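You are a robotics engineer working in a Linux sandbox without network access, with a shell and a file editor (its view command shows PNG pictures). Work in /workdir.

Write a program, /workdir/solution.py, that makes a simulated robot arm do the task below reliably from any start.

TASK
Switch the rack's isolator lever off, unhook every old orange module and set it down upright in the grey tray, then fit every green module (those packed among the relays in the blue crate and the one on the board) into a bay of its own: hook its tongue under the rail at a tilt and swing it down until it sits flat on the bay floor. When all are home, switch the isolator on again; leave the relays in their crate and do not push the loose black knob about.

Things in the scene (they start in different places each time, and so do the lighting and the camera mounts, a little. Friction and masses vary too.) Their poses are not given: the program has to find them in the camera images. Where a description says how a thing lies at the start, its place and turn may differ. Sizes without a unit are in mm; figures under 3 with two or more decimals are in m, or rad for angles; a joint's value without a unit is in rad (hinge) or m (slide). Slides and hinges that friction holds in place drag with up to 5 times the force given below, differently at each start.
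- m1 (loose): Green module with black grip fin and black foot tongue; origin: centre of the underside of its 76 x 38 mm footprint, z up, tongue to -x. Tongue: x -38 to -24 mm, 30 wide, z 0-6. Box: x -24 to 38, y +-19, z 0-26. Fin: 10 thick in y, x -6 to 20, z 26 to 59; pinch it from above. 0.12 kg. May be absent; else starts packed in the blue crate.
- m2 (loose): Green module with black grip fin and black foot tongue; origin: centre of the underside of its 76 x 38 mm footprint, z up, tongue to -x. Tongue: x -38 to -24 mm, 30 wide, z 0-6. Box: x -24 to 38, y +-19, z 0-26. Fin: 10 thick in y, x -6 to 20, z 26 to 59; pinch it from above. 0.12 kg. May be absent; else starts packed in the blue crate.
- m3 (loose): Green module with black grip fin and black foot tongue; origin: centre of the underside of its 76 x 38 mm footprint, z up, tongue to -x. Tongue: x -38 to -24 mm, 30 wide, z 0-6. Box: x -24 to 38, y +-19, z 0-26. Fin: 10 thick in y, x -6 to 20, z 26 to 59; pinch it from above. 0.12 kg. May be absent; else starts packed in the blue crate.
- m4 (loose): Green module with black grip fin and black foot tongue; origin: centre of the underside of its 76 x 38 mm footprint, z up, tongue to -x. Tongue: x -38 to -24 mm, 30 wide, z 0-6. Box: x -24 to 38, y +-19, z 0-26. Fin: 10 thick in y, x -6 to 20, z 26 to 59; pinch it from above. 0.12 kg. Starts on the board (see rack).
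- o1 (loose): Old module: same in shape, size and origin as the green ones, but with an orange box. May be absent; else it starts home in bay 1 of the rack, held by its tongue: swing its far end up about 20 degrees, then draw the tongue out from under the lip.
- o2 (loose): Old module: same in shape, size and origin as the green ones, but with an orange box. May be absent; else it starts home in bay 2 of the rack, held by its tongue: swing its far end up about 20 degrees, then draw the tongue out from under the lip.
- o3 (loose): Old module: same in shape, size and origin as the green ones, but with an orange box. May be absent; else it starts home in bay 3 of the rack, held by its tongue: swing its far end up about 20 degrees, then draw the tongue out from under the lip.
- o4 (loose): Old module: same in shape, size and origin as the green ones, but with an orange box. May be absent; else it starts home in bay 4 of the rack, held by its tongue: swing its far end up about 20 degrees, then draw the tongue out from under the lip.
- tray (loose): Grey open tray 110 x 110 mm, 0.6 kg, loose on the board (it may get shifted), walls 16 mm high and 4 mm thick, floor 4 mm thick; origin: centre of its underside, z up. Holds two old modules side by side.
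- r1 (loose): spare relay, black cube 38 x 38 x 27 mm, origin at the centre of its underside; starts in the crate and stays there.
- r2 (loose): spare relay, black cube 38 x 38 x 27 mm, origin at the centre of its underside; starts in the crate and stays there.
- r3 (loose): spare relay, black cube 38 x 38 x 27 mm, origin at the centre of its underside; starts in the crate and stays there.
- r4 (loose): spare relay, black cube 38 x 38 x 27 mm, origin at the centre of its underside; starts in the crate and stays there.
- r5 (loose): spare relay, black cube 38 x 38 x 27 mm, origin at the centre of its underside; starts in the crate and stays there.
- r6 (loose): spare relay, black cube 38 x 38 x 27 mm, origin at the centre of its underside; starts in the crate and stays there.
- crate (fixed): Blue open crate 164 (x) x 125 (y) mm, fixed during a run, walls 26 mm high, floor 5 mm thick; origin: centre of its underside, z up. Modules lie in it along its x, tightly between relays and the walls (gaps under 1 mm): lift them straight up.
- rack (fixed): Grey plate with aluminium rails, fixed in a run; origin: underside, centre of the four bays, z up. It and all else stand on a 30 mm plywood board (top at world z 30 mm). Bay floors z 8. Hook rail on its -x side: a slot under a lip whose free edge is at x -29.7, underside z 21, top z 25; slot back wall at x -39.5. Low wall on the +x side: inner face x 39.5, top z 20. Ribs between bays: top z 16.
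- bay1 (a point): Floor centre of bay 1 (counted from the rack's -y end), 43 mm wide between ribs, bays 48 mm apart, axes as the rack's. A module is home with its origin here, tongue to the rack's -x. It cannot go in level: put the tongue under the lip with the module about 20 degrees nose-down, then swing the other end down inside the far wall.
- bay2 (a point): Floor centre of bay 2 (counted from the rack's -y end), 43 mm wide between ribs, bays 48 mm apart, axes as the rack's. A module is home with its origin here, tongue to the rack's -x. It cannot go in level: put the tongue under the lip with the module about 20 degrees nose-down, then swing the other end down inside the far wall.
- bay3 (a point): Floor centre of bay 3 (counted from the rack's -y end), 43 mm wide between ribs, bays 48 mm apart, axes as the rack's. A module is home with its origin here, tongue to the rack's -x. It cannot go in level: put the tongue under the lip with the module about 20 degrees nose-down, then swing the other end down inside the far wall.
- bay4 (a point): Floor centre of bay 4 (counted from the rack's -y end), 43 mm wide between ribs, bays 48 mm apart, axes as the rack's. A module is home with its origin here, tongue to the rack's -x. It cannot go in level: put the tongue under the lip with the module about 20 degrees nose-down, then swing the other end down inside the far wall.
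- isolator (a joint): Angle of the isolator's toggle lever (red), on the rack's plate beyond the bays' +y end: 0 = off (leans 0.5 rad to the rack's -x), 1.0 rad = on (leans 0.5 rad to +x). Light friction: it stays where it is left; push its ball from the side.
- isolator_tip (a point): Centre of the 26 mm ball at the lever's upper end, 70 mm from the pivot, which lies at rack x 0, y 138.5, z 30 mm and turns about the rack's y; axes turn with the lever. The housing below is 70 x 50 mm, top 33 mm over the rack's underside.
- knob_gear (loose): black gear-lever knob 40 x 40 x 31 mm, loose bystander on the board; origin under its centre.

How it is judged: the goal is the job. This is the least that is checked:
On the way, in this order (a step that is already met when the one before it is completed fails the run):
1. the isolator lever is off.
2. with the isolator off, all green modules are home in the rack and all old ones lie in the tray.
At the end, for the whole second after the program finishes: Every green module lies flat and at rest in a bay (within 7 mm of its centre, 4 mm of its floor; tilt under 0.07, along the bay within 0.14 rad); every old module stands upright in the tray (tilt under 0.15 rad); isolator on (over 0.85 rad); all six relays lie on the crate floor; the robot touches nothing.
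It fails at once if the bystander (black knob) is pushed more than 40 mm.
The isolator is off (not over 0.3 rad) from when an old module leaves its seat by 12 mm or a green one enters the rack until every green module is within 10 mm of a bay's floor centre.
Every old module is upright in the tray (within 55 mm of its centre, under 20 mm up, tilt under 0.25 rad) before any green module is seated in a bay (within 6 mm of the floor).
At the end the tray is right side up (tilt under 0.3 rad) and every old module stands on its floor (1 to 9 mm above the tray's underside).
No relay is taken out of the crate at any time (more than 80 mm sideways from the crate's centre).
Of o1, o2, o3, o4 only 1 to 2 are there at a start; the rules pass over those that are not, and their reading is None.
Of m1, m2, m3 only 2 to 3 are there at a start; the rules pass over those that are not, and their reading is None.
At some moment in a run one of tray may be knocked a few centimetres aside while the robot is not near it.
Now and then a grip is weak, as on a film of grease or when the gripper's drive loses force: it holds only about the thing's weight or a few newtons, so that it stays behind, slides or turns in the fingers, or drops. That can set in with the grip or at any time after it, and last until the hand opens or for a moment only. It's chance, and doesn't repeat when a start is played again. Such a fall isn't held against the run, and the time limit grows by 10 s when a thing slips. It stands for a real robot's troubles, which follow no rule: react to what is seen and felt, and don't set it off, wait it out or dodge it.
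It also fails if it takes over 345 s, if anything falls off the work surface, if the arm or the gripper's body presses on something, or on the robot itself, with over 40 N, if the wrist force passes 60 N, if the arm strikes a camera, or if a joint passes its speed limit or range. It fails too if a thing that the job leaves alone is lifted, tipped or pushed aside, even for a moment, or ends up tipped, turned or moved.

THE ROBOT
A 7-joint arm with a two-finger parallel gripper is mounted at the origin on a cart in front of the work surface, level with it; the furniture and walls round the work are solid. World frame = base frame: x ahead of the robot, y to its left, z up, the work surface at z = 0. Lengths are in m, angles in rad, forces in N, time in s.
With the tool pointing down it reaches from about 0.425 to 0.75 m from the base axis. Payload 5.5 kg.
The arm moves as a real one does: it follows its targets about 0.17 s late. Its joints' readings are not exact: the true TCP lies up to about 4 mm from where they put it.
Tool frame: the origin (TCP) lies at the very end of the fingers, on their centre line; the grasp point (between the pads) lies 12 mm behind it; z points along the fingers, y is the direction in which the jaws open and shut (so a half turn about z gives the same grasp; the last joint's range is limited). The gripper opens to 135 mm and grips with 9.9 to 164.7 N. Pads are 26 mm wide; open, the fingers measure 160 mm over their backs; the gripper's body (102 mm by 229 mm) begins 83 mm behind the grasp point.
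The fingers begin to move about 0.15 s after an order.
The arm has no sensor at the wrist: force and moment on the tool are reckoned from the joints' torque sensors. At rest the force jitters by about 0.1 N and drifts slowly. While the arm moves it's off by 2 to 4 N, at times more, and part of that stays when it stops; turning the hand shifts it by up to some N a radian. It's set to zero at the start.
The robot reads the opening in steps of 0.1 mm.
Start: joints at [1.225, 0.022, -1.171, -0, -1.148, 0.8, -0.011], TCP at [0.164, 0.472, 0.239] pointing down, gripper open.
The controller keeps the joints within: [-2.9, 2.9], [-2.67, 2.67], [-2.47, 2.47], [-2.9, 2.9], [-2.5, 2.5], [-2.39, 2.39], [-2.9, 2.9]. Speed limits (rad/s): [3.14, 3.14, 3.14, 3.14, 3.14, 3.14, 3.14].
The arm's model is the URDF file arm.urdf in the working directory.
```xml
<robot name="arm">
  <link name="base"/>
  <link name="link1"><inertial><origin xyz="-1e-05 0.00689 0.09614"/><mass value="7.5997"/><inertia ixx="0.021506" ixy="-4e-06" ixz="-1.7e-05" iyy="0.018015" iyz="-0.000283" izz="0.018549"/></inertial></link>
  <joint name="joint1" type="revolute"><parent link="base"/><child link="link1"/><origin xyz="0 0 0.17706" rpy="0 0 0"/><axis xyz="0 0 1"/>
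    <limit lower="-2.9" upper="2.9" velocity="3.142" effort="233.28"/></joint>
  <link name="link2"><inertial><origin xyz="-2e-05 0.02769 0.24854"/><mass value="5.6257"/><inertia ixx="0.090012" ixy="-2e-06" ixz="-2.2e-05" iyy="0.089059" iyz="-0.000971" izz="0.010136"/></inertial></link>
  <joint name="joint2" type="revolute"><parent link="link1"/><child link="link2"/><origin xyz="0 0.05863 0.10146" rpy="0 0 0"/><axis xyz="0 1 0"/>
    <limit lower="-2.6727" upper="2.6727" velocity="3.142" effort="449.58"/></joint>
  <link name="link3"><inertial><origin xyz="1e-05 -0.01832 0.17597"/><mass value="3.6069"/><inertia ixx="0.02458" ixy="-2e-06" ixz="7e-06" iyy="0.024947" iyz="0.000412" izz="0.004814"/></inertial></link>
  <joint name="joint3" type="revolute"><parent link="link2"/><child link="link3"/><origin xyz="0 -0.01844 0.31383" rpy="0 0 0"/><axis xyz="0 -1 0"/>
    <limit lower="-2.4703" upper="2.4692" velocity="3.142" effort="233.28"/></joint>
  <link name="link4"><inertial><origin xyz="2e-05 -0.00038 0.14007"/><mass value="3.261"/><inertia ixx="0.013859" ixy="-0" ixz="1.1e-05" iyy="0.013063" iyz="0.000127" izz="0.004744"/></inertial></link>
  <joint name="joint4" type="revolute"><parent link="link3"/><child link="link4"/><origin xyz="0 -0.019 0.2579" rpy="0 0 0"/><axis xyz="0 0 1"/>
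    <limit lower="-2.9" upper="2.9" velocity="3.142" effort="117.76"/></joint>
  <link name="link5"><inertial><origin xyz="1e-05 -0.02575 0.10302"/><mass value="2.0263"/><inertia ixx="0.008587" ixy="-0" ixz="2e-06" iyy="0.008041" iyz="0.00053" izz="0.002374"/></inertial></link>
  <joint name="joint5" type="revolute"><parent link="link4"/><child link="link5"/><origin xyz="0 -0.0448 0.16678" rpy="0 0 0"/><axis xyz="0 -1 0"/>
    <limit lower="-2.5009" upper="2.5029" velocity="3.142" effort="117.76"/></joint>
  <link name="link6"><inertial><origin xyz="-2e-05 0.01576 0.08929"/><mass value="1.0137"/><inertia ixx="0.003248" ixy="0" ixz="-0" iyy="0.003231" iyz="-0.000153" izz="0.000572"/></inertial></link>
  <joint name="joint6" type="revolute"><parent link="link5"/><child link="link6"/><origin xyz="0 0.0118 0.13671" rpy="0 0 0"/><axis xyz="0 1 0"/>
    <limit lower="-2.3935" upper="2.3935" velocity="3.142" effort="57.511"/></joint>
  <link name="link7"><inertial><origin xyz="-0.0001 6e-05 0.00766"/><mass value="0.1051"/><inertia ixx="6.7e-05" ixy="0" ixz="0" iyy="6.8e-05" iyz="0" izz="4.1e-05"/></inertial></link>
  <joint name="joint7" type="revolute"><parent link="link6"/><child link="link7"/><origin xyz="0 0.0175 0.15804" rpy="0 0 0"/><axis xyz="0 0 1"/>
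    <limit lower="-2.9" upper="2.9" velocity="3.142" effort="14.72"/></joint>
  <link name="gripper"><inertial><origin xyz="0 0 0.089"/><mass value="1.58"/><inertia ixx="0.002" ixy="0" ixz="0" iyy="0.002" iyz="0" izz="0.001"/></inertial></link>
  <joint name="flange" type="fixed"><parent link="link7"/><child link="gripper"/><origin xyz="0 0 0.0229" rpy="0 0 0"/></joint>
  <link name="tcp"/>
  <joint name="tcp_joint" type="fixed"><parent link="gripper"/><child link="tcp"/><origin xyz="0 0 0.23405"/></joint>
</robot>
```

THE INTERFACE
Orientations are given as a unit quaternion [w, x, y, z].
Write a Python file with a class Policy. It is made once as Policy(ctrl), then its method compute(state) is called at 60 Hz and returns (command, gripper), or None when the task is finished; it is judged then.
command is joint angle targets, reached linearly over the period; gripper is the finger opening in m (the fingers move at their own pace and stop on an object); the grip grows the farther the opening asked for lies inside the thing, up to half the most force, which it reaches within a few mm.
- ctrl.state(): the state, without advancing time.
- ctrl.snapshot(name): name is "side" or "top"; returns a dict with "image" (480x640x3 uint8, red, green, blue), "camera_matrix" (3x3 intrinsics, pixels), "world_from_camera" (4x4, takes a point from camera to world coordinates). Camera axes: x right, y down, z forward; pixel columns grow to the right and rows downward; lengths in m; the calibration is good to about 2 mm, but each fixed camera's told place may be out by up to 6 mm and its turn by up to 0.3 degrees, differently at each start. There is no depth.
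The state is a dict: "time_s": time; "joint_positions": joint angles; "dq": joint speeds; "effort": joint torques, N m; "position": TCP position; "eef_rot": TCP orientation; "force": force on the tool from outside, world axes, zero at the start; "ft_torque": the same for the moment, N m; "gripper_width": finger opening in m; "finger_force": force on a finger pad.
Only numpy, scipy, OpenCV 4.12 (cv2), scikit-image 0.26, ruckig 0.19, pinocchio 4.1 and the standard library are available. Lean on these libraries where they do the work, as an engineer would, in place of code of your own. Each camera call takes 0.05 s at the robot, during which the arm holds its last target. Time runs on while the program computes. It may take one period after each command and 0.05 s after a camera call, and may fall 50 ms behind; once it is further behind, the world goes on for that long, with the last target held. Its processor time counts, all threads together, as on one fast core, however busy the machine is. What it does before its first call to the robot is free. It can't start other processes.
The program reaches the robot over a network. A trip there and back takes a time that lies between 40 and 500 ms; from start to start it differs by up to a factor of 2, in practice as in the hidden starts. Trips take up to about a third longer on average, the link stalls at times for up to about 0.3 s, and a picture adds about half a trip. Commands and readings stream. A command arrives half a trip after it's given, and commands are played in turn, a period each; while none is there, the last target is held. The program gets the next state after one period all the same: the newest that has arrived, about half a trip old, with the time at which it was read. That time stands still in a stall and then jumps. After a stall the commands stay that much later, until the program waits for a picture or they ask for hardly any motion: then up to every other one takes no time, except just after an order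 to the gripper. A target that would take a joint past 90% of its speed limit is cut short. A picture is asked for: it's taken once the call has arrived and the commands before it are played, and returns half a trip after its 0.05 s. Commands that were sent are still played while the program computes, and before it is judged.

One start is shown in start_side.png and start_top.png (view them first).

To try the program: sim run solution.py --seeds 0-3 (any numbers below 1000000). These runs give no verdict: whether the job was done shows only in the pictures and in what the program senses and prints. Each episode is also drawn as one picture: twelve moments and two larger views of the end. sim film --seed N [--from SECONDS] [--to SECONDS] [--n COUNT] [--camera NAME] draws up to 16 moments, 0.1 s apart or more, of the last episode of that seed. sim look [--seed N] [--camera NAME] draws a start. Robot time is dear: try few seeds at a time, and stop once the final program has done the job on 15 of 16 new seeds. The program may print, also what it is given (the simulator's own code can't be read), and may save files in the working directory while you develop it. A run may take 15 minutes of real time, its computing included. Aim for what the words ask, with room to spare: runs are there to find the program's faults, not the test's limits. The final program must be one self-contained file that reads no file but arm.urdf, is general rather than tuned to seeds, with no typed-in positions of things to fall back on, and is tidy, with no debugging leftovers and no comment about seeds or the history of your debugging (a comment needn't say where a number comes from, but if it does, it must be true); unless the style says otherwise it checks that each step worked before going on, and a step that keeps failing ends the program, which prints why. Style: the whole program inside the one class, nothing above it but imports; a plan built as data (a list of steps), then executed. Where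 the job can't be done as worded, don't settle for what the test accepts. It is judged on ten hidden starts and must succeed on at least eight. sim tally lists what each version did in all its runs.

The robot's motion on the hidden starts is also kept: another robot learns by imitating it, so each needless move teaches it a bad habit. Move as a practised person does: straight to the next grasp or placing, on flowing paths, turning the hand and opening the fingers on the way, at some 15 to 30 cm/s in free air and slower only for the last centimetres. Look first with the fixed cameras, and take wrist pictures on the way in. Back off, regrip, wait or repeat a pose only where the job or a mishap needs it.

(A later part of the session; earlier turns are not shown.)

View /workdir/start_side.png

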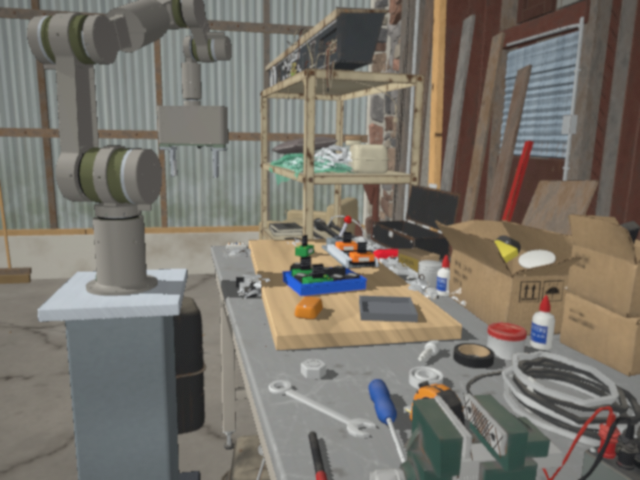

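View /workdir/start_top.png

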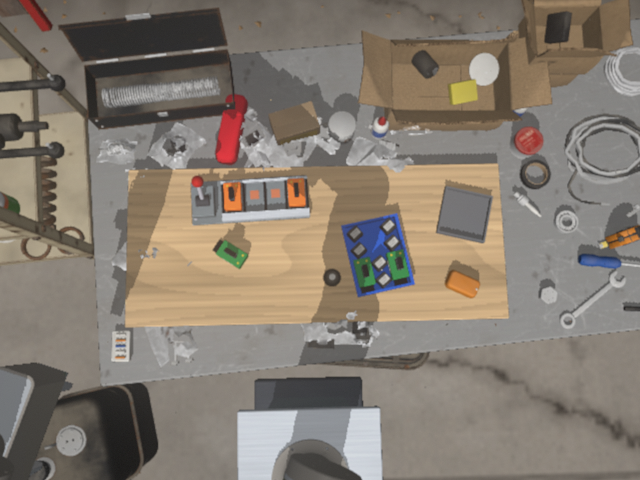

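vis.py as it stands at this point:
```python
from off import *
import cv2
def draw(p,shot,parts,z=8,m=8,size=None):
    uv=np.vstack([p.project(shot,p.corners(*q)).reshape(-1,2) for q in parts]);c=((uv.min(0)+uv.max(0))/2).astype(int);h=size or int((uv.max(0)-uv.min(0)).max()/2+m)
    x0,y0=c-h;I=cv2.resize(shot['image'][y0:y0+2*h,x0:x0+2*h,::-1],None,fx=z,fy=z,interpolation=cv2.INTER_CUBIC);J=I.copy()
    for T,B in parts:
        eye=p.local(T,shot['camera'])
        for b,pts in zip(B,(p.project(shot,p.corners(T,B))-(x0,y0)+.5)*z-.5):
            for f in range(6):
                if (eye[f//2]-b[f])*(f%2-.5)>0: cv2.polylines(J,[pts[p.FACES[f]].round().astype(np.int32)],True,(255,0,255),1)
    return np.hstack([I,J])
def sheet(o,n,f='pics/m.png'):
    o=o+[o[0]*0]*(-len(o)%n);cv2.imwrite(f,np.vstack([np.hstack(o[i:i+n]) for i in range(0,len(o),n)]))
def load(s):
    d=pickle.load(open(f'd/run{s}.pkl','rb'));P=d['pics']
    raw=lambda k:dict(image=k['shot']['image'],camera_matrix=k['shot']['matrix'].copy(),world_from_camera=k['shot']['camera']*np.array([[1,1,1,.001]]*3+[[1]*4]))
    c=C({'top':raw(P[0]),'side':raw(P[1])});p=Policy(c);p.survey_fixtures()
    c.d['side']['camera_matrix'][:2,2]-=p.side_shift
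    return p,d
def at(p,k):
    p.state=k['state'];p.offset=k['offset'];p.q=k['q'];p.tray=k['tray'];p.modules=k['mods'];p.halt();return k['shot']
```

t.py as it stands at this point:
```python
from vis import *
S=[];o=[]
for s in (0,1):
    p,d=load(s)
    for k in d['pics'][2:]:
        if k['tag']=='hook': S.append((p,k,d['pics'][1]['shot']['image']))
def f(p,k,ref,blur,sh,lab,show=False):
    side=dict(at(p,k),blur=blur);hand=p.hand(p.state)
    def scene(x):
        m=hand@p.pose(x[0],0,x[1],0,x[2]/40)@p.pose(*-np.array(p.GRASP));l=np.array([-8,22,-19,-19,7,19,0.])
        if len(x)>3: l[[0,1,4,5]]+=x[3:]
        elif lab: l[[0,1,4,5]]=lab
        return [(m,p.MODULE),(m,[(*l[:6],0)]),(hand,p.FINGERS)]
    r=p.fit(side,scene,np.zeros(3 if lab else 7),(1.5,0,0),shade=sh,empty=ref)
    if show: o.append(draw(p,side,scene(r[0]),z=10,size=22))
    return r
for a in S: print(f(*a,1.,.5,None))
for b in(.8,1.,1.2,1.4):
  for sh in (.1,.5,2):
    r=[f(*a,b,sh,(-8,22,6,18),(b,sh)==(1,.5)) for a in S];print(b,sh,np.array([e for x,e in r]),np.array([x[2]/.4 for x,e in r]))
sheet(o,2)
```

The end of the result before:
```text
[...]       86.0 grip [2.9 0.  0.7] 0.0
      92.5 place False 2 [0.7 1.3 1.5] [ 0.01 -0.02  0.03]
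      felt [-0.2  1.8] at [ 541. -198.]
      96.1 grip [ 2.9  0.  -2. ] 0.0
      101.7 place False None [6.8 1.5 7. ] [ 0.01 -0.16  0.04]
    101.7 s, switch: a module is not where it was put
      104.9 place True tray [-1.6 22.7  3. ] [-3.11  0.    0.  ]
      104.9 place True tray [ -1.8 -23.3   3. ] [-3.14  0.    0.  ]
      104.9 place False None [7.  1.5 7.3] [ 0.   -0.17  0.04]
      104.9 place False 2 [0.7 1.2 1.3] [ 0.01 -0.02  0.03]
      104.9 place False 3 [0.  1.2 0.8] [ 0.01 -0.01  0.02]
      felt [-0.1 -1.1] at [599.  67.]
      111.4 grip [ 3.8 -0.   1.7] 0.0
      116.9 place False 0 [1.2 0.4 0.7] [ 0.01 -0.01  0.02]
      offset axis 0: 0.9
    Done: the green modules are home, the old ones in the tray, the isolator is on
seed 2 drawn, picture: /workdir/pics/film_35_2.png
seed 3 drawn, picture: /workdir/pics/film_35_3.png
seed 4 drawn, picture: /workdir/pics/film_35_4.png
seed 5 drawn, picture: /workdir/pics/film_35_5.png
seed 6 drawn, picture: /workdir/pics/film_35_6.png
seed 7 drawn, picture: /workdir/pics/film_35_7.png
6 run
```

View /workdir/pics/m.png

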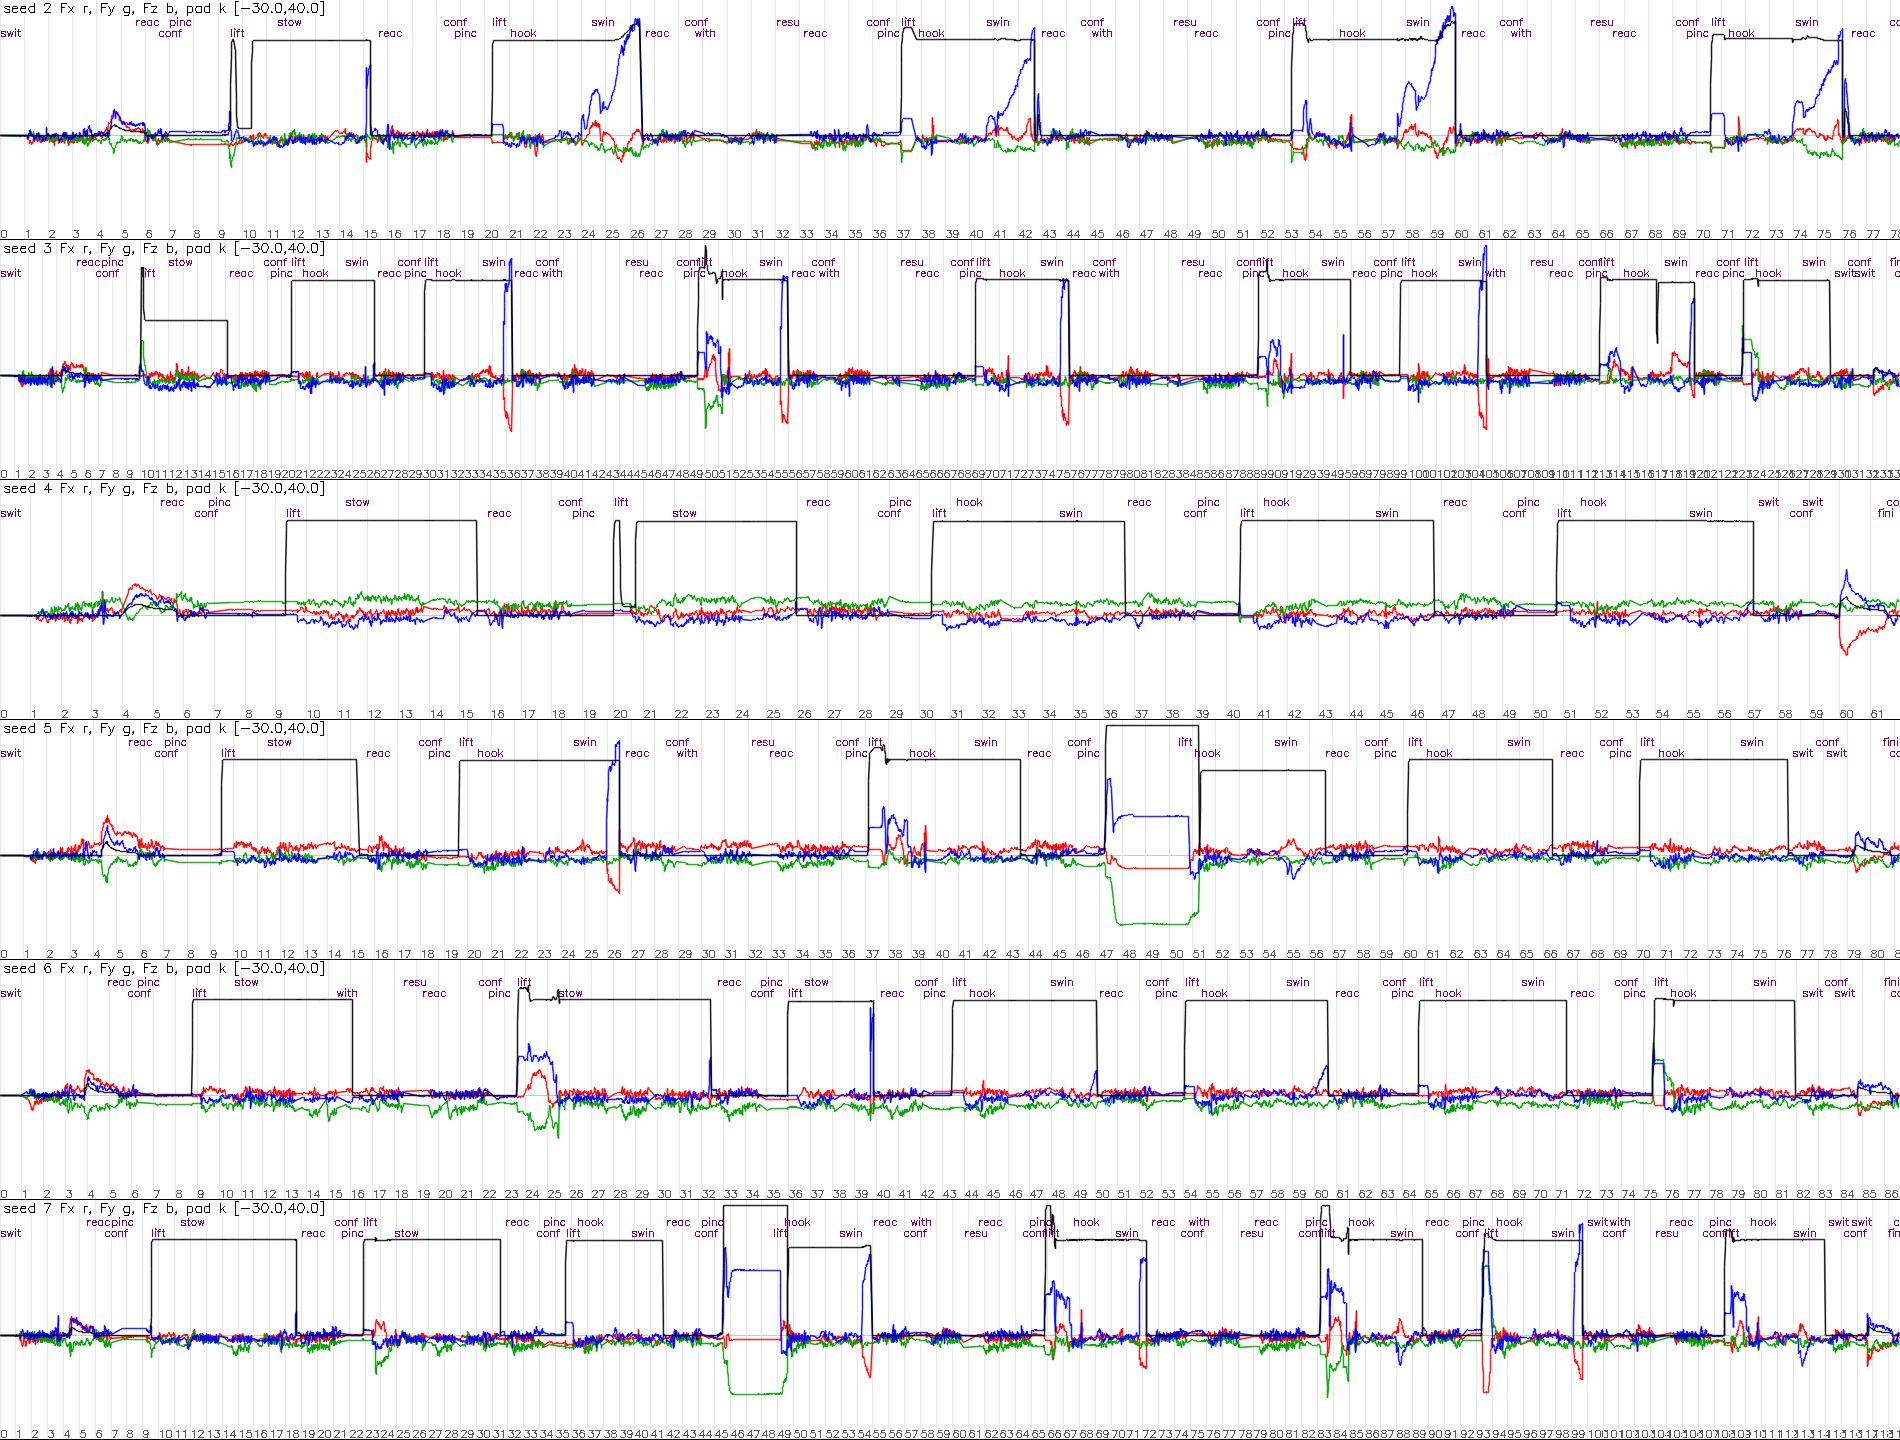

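```bash
cd /workdir; cat > t.py <<'E'
from vis import *
o=[];o2=[];o3=[]
for s in (2,3,5,6,7):
    p,d=load(s);n=0
    b=p.rack@p.pose(*p.ball(p.lever))
    o.append(draw(p,p.look('side'),[(b,[(-13,13,0,0,-13,13,0)])]+[(m['pose'],p.MODULE) for m in p.modules if m['old']][-1:],z=7,size=22))
    o2.append(draw(p,p.look('side'),[(p.tray,p.TRAY)],z=3,size=53))
    for k in d['pics'][2:]:
        sh=at(p,k)
        if k['tag']=='hook' and n<2:
            n+=1;g=p.see_grip(sh);h=p.hand(p.state);m=h@np.linalg.inv(g);o.append(draw(p,sh,[(m,p.MODULE),(m,p.FLANK),(h,p.FINGERS)],z=7,size=22))
        if k['tag']=='stow' and k['name']=='side':o2.append(draw(p,sh,[(p.tray,p.TRAY)],z=3,size=53))
        if k['name']=='top' and k['tag'] in('stow','resurvey') and s in(3,6) and len(o3)<(2 if s==3 else 6): o3.append(sh['image'][...,::-1])
sheet(o,3);sheet(o2,3,'pics/m2.png');sheet(o3,3,'pics/m3.png')
E
OMP_NUM_THREADS=1 python t.py
```

View /workdir/pics/m.png

View /workdir/pics/m2.png

View /workdir/pics/m3.png

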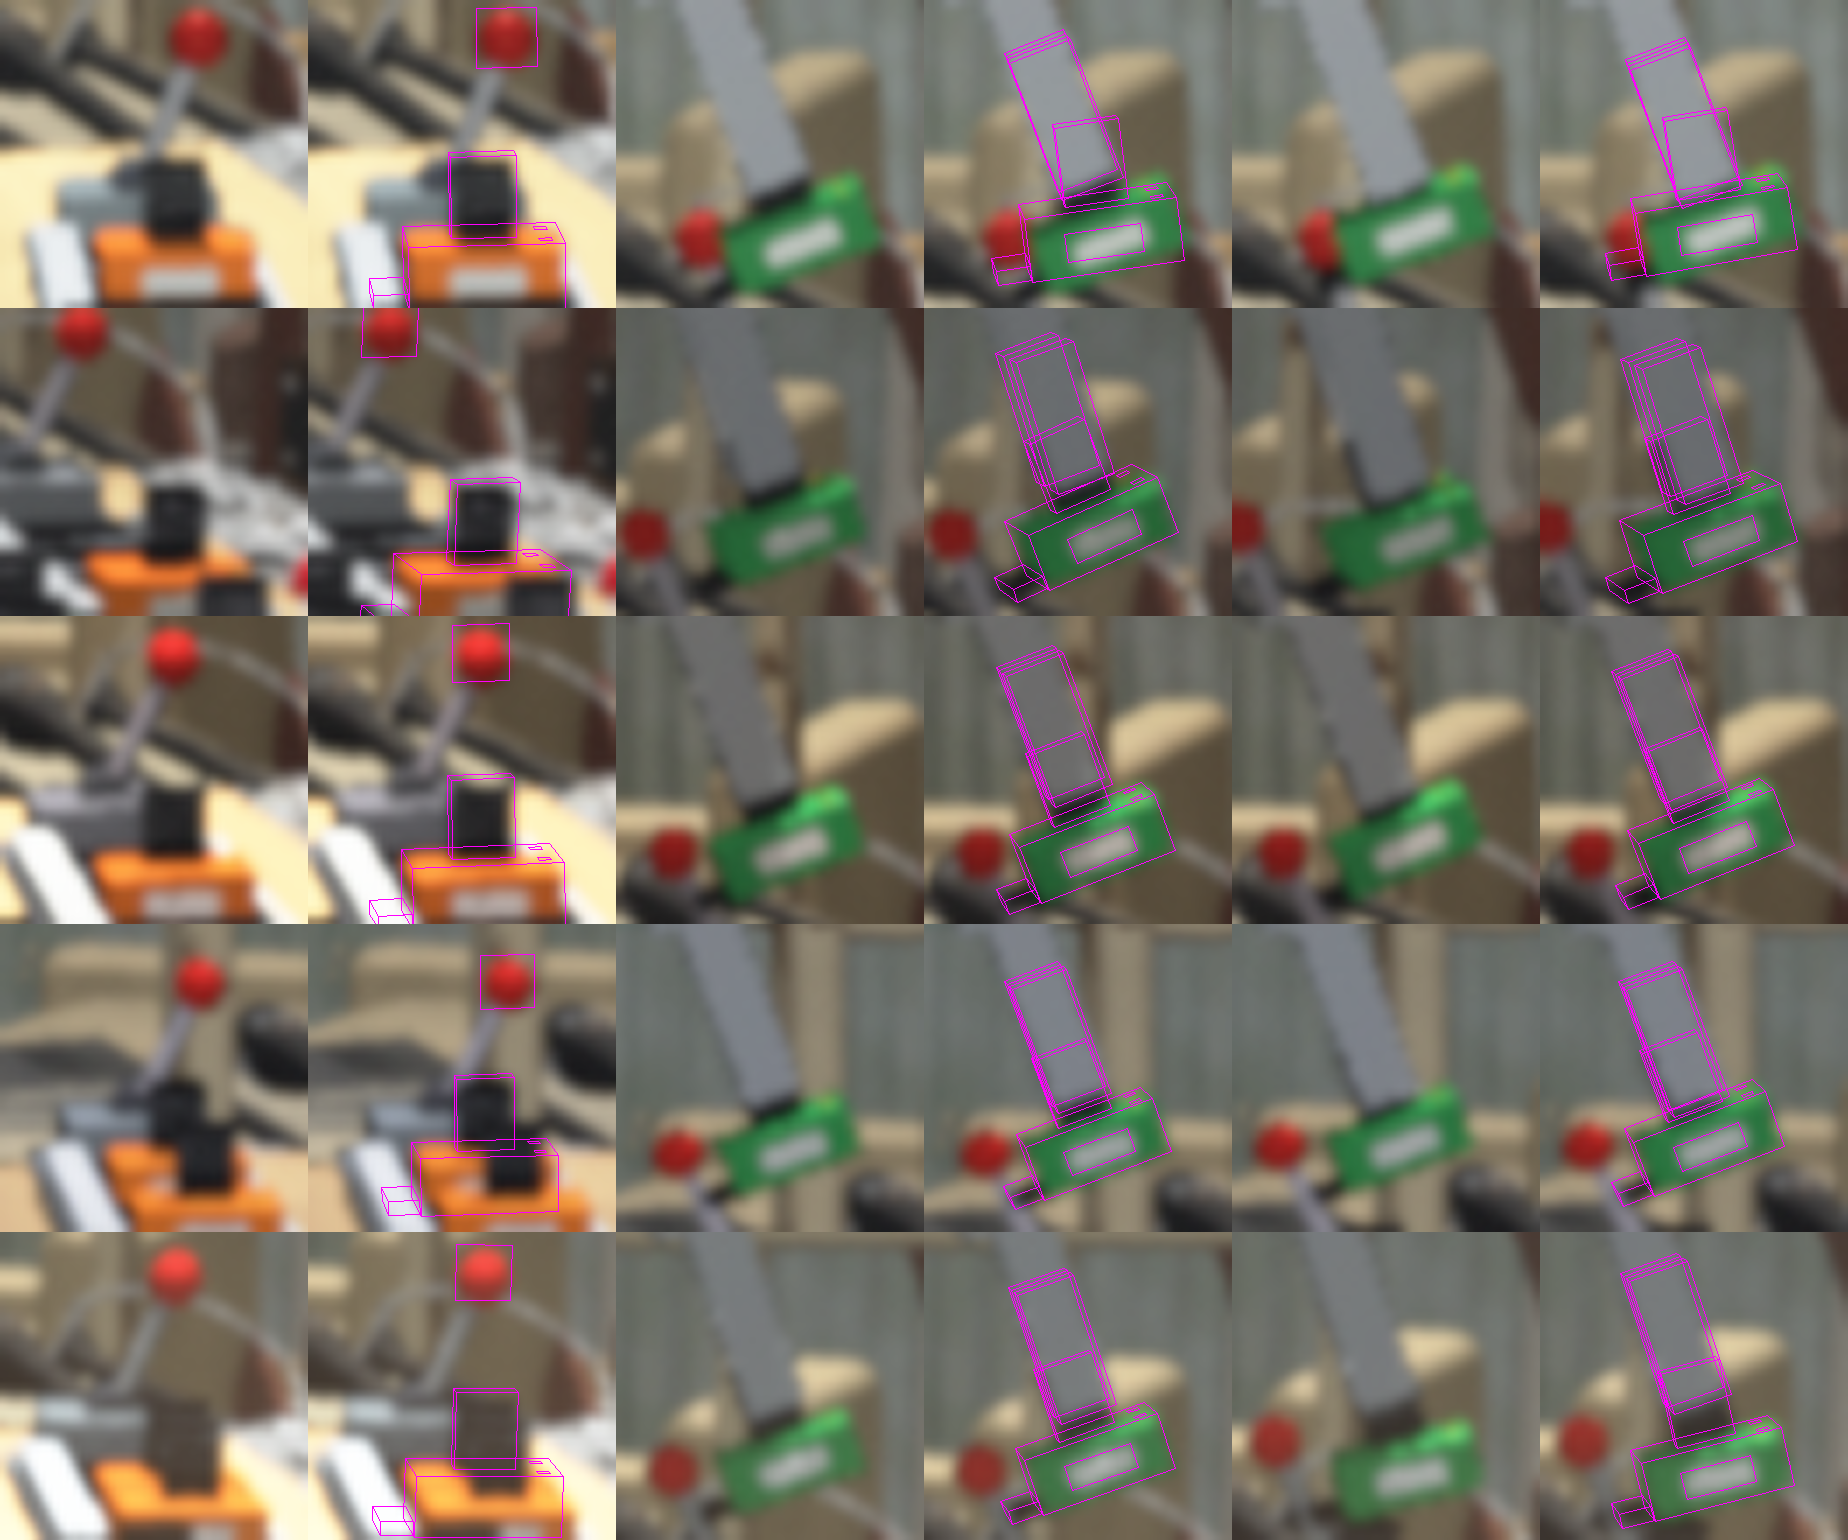

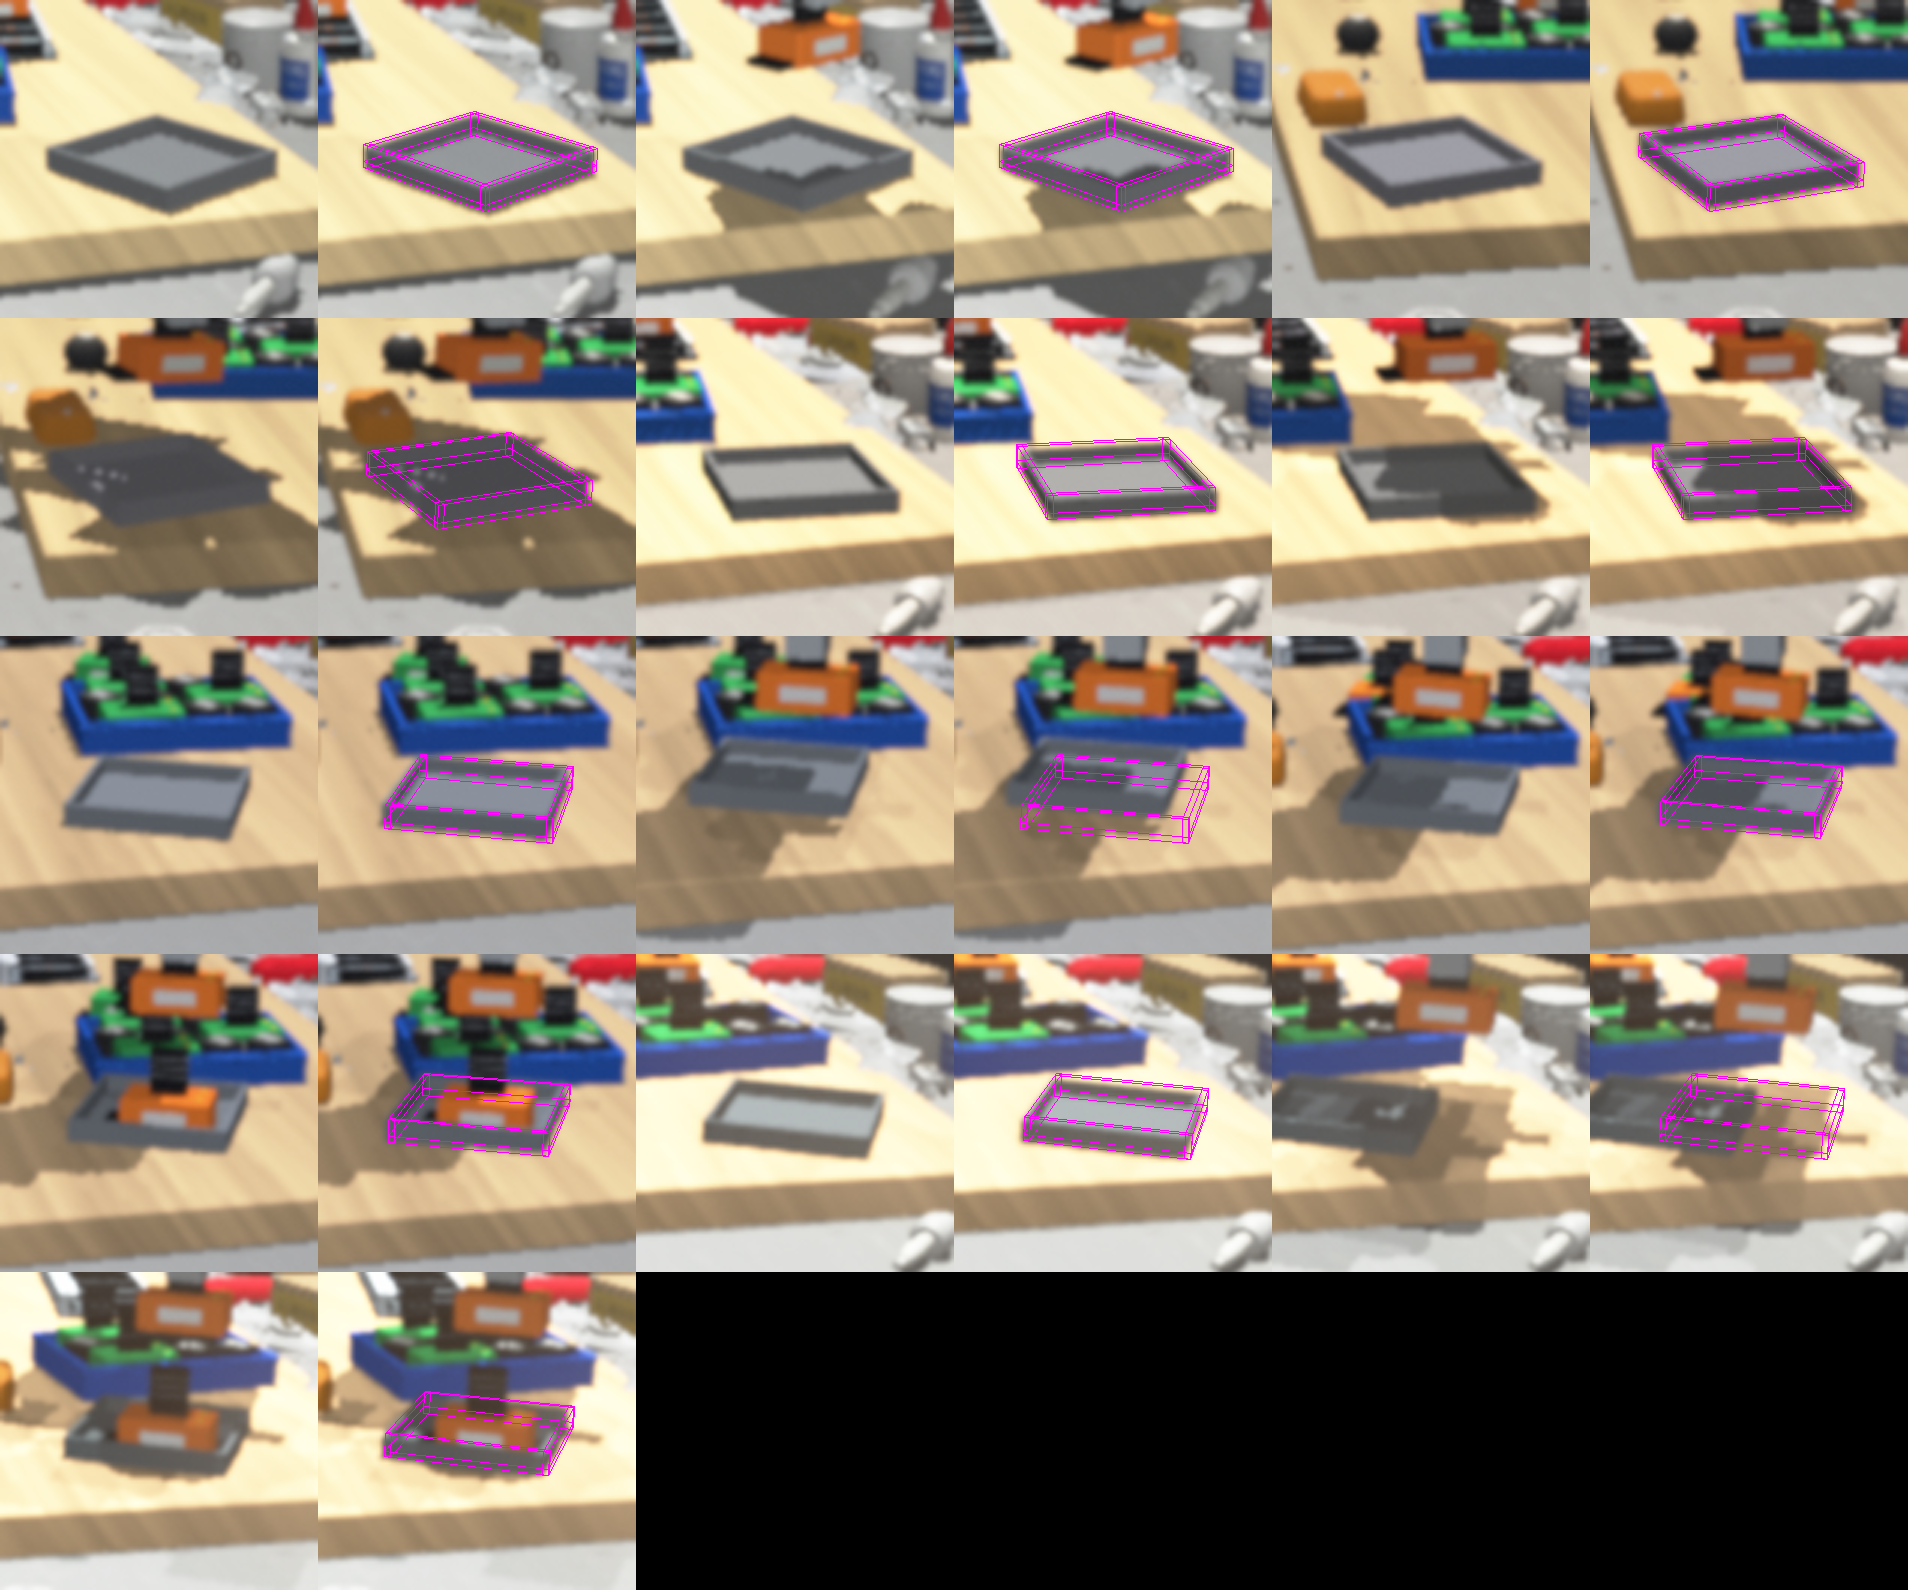

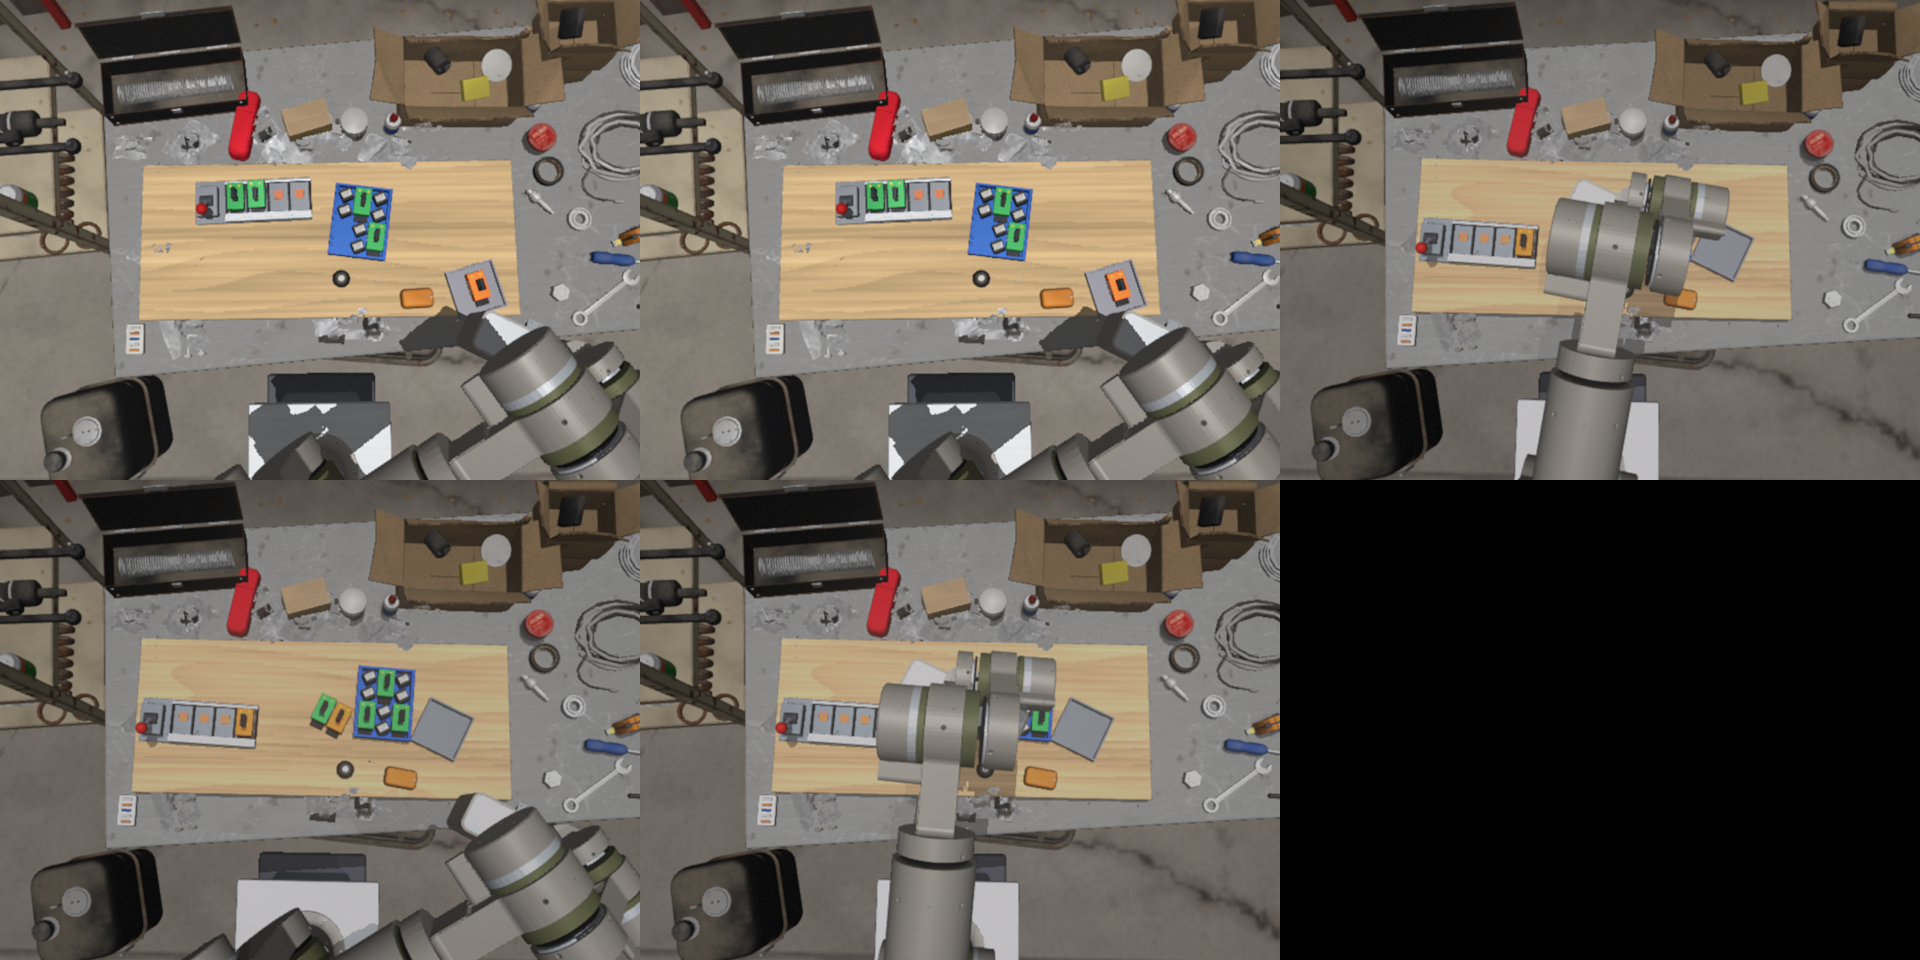

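```bash
cd /workdir; cat > tip.py <<'E'
from vis import *
s=int(sys.argv[1]);p,d=load(s);R=p.rack[:3,:3]
np.set_printoptions(linewidth=200,formatter={'float':lambda x:f'{x:6.1f}'})
for tag,t,g,pos,f,m,o,w,ff,off,q,e in d['L'][::int(sys.argv[4])]:
    if float(sys.argv[2])<t<float(sys.argv[3]):
        p.offset=off;h=p.hand(dict(position=pos/1000,eef_rot=e));c=p.pose(*g[:3]-off,*g[3:]);tip=p.pose(-45,0,-34)
        print(f'{tag[:5]} {t:.2f}',p.local(p.rack,c@tip),f'{np.degrees(g[4]):.1f}',p.local(p.rack,h@tip),f'{np.degrees(p.angles(h)[1]):.1f}',f@R,f'{ff:.0f}')
E
python tip.py 3 33.6 36.6 5;python tip.py 5 24 26.8 5
```

```text
hook 33.67 [ -19.8   24.0   12.9] -20.1 [ -19.9   24.0   31.5] -20.0 [  -0.4   -0.7   -3.2] 29
hook 33.77 [ -20.6   24.0   11.1] -20.1 [ -19.6   23.8   25.6] -20.0 [   0.0   -1.8   -2.3] 29
hook 33.85 [ -21.9   24.0   10.0] -20.1 [ -19.4   23.8   22.3] -20.0 [   0.1   -0.9   -1.9] 29
hook 33.91 [ -23.4   24.0    9.2] -20.1 [ -19.3   23.8   20.1] -20.0 [  -0.1   -1.2   -1.5] 29
hook 33.98 [ -24.9   24.0    8.7] -20.1 [ -19.3   23.8   17.8] -20.0 [  -0.1   -1.2   -1.7] 29
hook 34.08 [ -26.5   24.0    8.5] -20.1 [ -19.6   23.8   14.7] -20.1 [   0.8   -1.0   -1.9] 29
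hook 34.17 [ -28.1   24.0    8.5] -20.1 [ -20.5   23.5   11.7] -20.0 [   0.9   -0.8   -1.4] 29
hook 34.23 [ -29.8   24.0    8.4] -20.1 [ -21.6   23.2   10.0] -19.9 [   1.2   -1.2   -1.9] 29
swing 34.35 [ -31.4   24.0    8.4] -20.0 [ -23.1   23.3    9.1] -20.0 [   1.8   -0.6   -1.7] 29
swing 34.41 [ -32.7   24.0    8.3] -19.8 [ -24.0   23.6    9.0] -20.0 [   0.9   -0.7   -1.8] 29
swing 34.51 [ -33.5   24.0    8.2] -19.0 [ -25.9   23.9    8.9] -20.0 [   1.7   -0.8   -2.9] 29
swing 34.60 [ -33.9   24.0    8.1] -17.8 [ -27.6   24.1    8.8] -20.1 [   1.4   -1.1   -3.4] 29
swing 34.66 [ -34.1   24.0    8.0] -16.5 [ -28.7   24.2    8.8] -20.1 [   1.6   -1.4   -3.1] 29
swing 34.77 [ -34.2   24.0    8.0] -15.2 [ -29.6   24.3    9.0] -20.1 [   0.8   -1.2   -3.3] 29
swing 34.85 [ -34.4   24.0    7.9] -13.9 [ -30.8   23.9    8.7] -19.9 [   1.4   -1.6   -3.1] 29
swing 34.90 [ -34.6   24.0    7.8] -12.6 [ -32.4   23.4    8.6] -19.5 [   0.7   -2.5   -2.9] 29
swing 35.01 [ -34.8   24.0    7.7] -11.3 [ -33.7   24.3    8.6] -18.2 [  -0.5   -2.5   -3.1] 29
swing 35.10 [ -34.9   24.0    7.6] -10.0 [ -33.5   24.5    8.8] -17.1 [  -0.4   -1.5   -1.9] 29
swing 35.17 [ -34.9   24.0    7.5] -8.7 [ -33.4   24.4    8.9] -16.0 [  -0.1   -1.5   -2.1] 29
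swing 35.26 [ -35.0   24.0    7.5] -7.4 [ -33.4   24.3    8.9] -14.8 [  -1.4   -1.3   -2.8] 29
swing 35.34 [ -35.0   24.0    7.3] -6.1 [ -33.5   24.3    8.9] -13.5 [  -0.8   -1.6   -1.1] 29
swing 35.43 [ -35.1   24.0    7.1] -4.8 [ -33.5   24.3    8.8] -12.1 [  -1.0   -1.7   -0.7] 29
swing 35.52 [ -35.1   24.0    6.9] -3.5 [ -33.5   24.3    8.8] -10.9 [  -1.2   -1.8   -2.0] 29
swing 35.59 [ -35.2   24.0    6.6] -2.2 [ -33.5   24.3    8.7] -9.7 [   0.4   -1.3   -1.8] 29
swing 35.68 [ -35.2   24.0    6.3] -1.0 [ -33.5   24.3    8.7] -8.3 [   0.2   -2.2   -0.8] 29
swing 35.77 [ -35.2   24.0    6.2] -0.3 [ -33.6   24.3    8.6] -7.0 [  -3.8   -2.5    9.6] 29
swing 35.84 [ -35.3   24.0    6.1] -0.0 [ -33.6   24.3    9.9] -5.8 [  -9.1   -1.9   22.2] 29
swing 35.92 [ -35.3   24.0    6.1] -0.0 [ -33.3   24.5   11.2] -4.6 [ -12.6   -1.4   28.3] 29
swing 36.02 [ -35.3   24.0    6.1] -0.0 [ -33.5   24.5   11.2] -3.2 [ -12.1   -1.3   25.9] 29
swing 36.09 [ -35.3   24.0    6.1] -0.0 [ -34.2   24.5   10.8] -2.1 [ -12.9   -1.3   27.8] 29
swing 36.17 [ -35.3   24.0    6.3] -0.0 [ -35.1   24.5   10.6] -1.2 [ -15.5   -1.8   35.1] 29
swing 36.27 [ -35.3   24.0    8.1] -0.0 [ -35.4   24.5   10.9] -0.6 [ -16.7   -1.6   35.4] 29
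swing 36.33 [ -35.3   24.0   13.5] -0.0 [ -35.5   24.5   11.0] -0.4 [ -17.0   -1.5   35.8] 29
swing 36.42 [ -35.3   24.0   22.1] -0.0 [ -36.0   24.1    8.3] -0.2 [   0.0   -0.6   -0.0] 0
swing 36.52 [ -35.3   24.0   31.9] -0.0 [ -36.0   23.8    7.2] -0.1 [  -0.7   -0.9   -0.9] 0
reach 36.58 [ -35.3   23.7   42.5] -0.0 [ -35.4   24.2    7.6] -0.1 [  -0.0   -1.0   -1.3] 0
hook 24.07 [ -24.4   72.0   14.5] -20.1 [ -21.5   72.2   24.3] -20.1 [   0.9   -2.4   -0.4] 29
hook 24.15 [ -25.8   72.0   13.7] -20.1 [ -21.6   72.1   21.4] -20.1 [   0.6   -2.6   -0.2] 29
hook 24.24 [ -27.3   72.0   13.2] -20.1 [ -21.9   71.9   18.6] -20.1 [   1.4   -1.9   -0.3] 29
hook 24.32 [ -29.0   72.0   13.0] -20.1 [ -22.8   71.3   15.9] -20.0 [   1.2   -1.2   -0.4] 29
hook 24.41 [ -30.6   72.0   13.0] -20.1 [ -24.2   71.0   14.1] -20.0 [   1.1   -0.7   -1.0] 29
hook 24.48 [ -32.2   72.0   12.9] -20.1 [ -25.2   71.3   13.7] -20.0 [   1.5   -0.9   -1.1] 29
swing 24.57 [ -33.8   72.0   12.9] -20.0 [ -26.8   71.7   13.4] -20.0 [   1.5   -1.0   -1.7] 29
swing 24.66 [ -35.2   72.0   12.8] -19.8 [ -28.5   71.9   13.3] -20.1 [   1.9   -1.6   -1.7] 29
swing 24.74 [ -35.9   72.0   12.8] -19.0 [ -30.0   72.2   13.4] -20.1 [   2.3   -1.7   -1.3] 29
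swing 24.82 [ -36.1   72.0   12.7] -17.8 [ -31.3   72.3   13.4] -20.1 [   3.2   -1.9   -1.6] 29
swing 24.88 [ -36.2   72.0   12.7] -16.5 [ -31.9   72.6   13.6] -20.1 [   2.1   -1.1   -1.8] 29
swing 24.99 [ -36.3   72.0   12.6] -15.2 [ -33.4   71.6   13.2] -19.9 [   2.4   -1.6   -1.9] 29
swing 25.05 [ -36.4   72.0   12.6] -13.9 [ -35.1   71.2   13.1] -19.4 [   2.7   -1.1   -1.1] 29
swing 25.16 [ -36.5   72.0   12.6] -12.6 [ -36.2   72.4   13.2] -18.1 [   2.7   -2.0   -1.1] 29
swing 25.24 [ -36.5   72.0   12.5] -11.3 [ -36.1   72.7   13.3] -17.0 [   1.8   -1.9   -1.2] 29
swing 25.31 [ -36.5   72.0   12.5] -10.0 [ -35.9   72.6   13.4] -16.1 [   0.9   -1.5   -1.2] 29
swing 25.41 [ -36.4   72.0   12.4] -8.7 [ -35.9   72.5   13.5] -14.6 [   0.7   -1.6   -0.7] 29
swing 25.49 [ -36.4   72.0   12.4] -7.4 [ -35.8   72.5   13.5] -13.4 [   1.4   -0.7   -1.0] 29
swing 25.57 [ -36.3   72.0   12.3] -6.1 [ -35.8   72.5   13.5] -12.1 [   1.1   -1.0   -0.2] 29
swing 25.65 [ -36.2   72.0   12.1] -4.8 [ -35.8   72.5   13.5] -10.9 [   1.2   -1.4    0.1] 29
swing 25.74 [ -36.2   72.0   11.9] -3.5 [ -35.7   72.5   13.5] -9.5 [   0.9   -1.4   -0.3] 29
swing 25.81 [ -36.1   72.0   11.6] -2.2 [ -35.6   72.5   13.5] -8.5 [   0.6   -1.9   -0.6] 29
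swing 25.91 [ -36.1   72.0   11.4] -1.0 [ -35.5   72.5   13.4] -6.9 [   1.4   -0.9   -1.0] 29
swing 25.99 [ -36.0   72.0   11.2] -0.3 [ -35.5   72.6   14.3] -5.6 [  -5.3   -2.7   17.5] 29
swing 26.07 [ -36.0   72.0   11.2] -0.0 [ -35.1   72.9   15.7] -4.4 [  -8.3   -1.8   27.2] 29
swing 26.16 [ -36.0   72.0   11.2] 0.0 [ -34.9   73.2   15.9] -3.2 [  -8.4   -2.2   27.3] 29
swing 26.24 [ -36.0   72.0   11.2] 0.0 [ -35.6   73.3   15.7] -2.0 [  -8.7   -0.9   27.8] 29
swing 26.32 [ -36.0   72.0   11.2] 0.0 [ -36.4   73.3   15.4] -1.1 [ -10.2   -1.6   32.5] 29
swing 26.40 [ -36.0   72.0   11.3] 0.0 [ -36.6   73.3   15.7] -0.6 [ -10.6   -1.0   34.6] 29
swing 26.49 [ -36.0   72.0   13.2] 0.0 [ -36.2   73.3   15.5] -0.4 [   8.2    1.4    2.8] 0
swing 26.57 [ -36.0   72.0   18.6] 0.0 [ -37.0   72.4   13.1] -0.2 [   3.9   -0.3    1.3] 0
swing 26.66 [ -36.0   72.0   27.1] 0.0 [ -36.8   71.8   12.1] -0.1 [   3.1   -0.3    0.7] 0
reach 26.73 [ -36.0   72.0   36.9] -0.0 [ -36.2   72.0   12.5] -0.1 [   2.7   -0.4    0.6] 0
```

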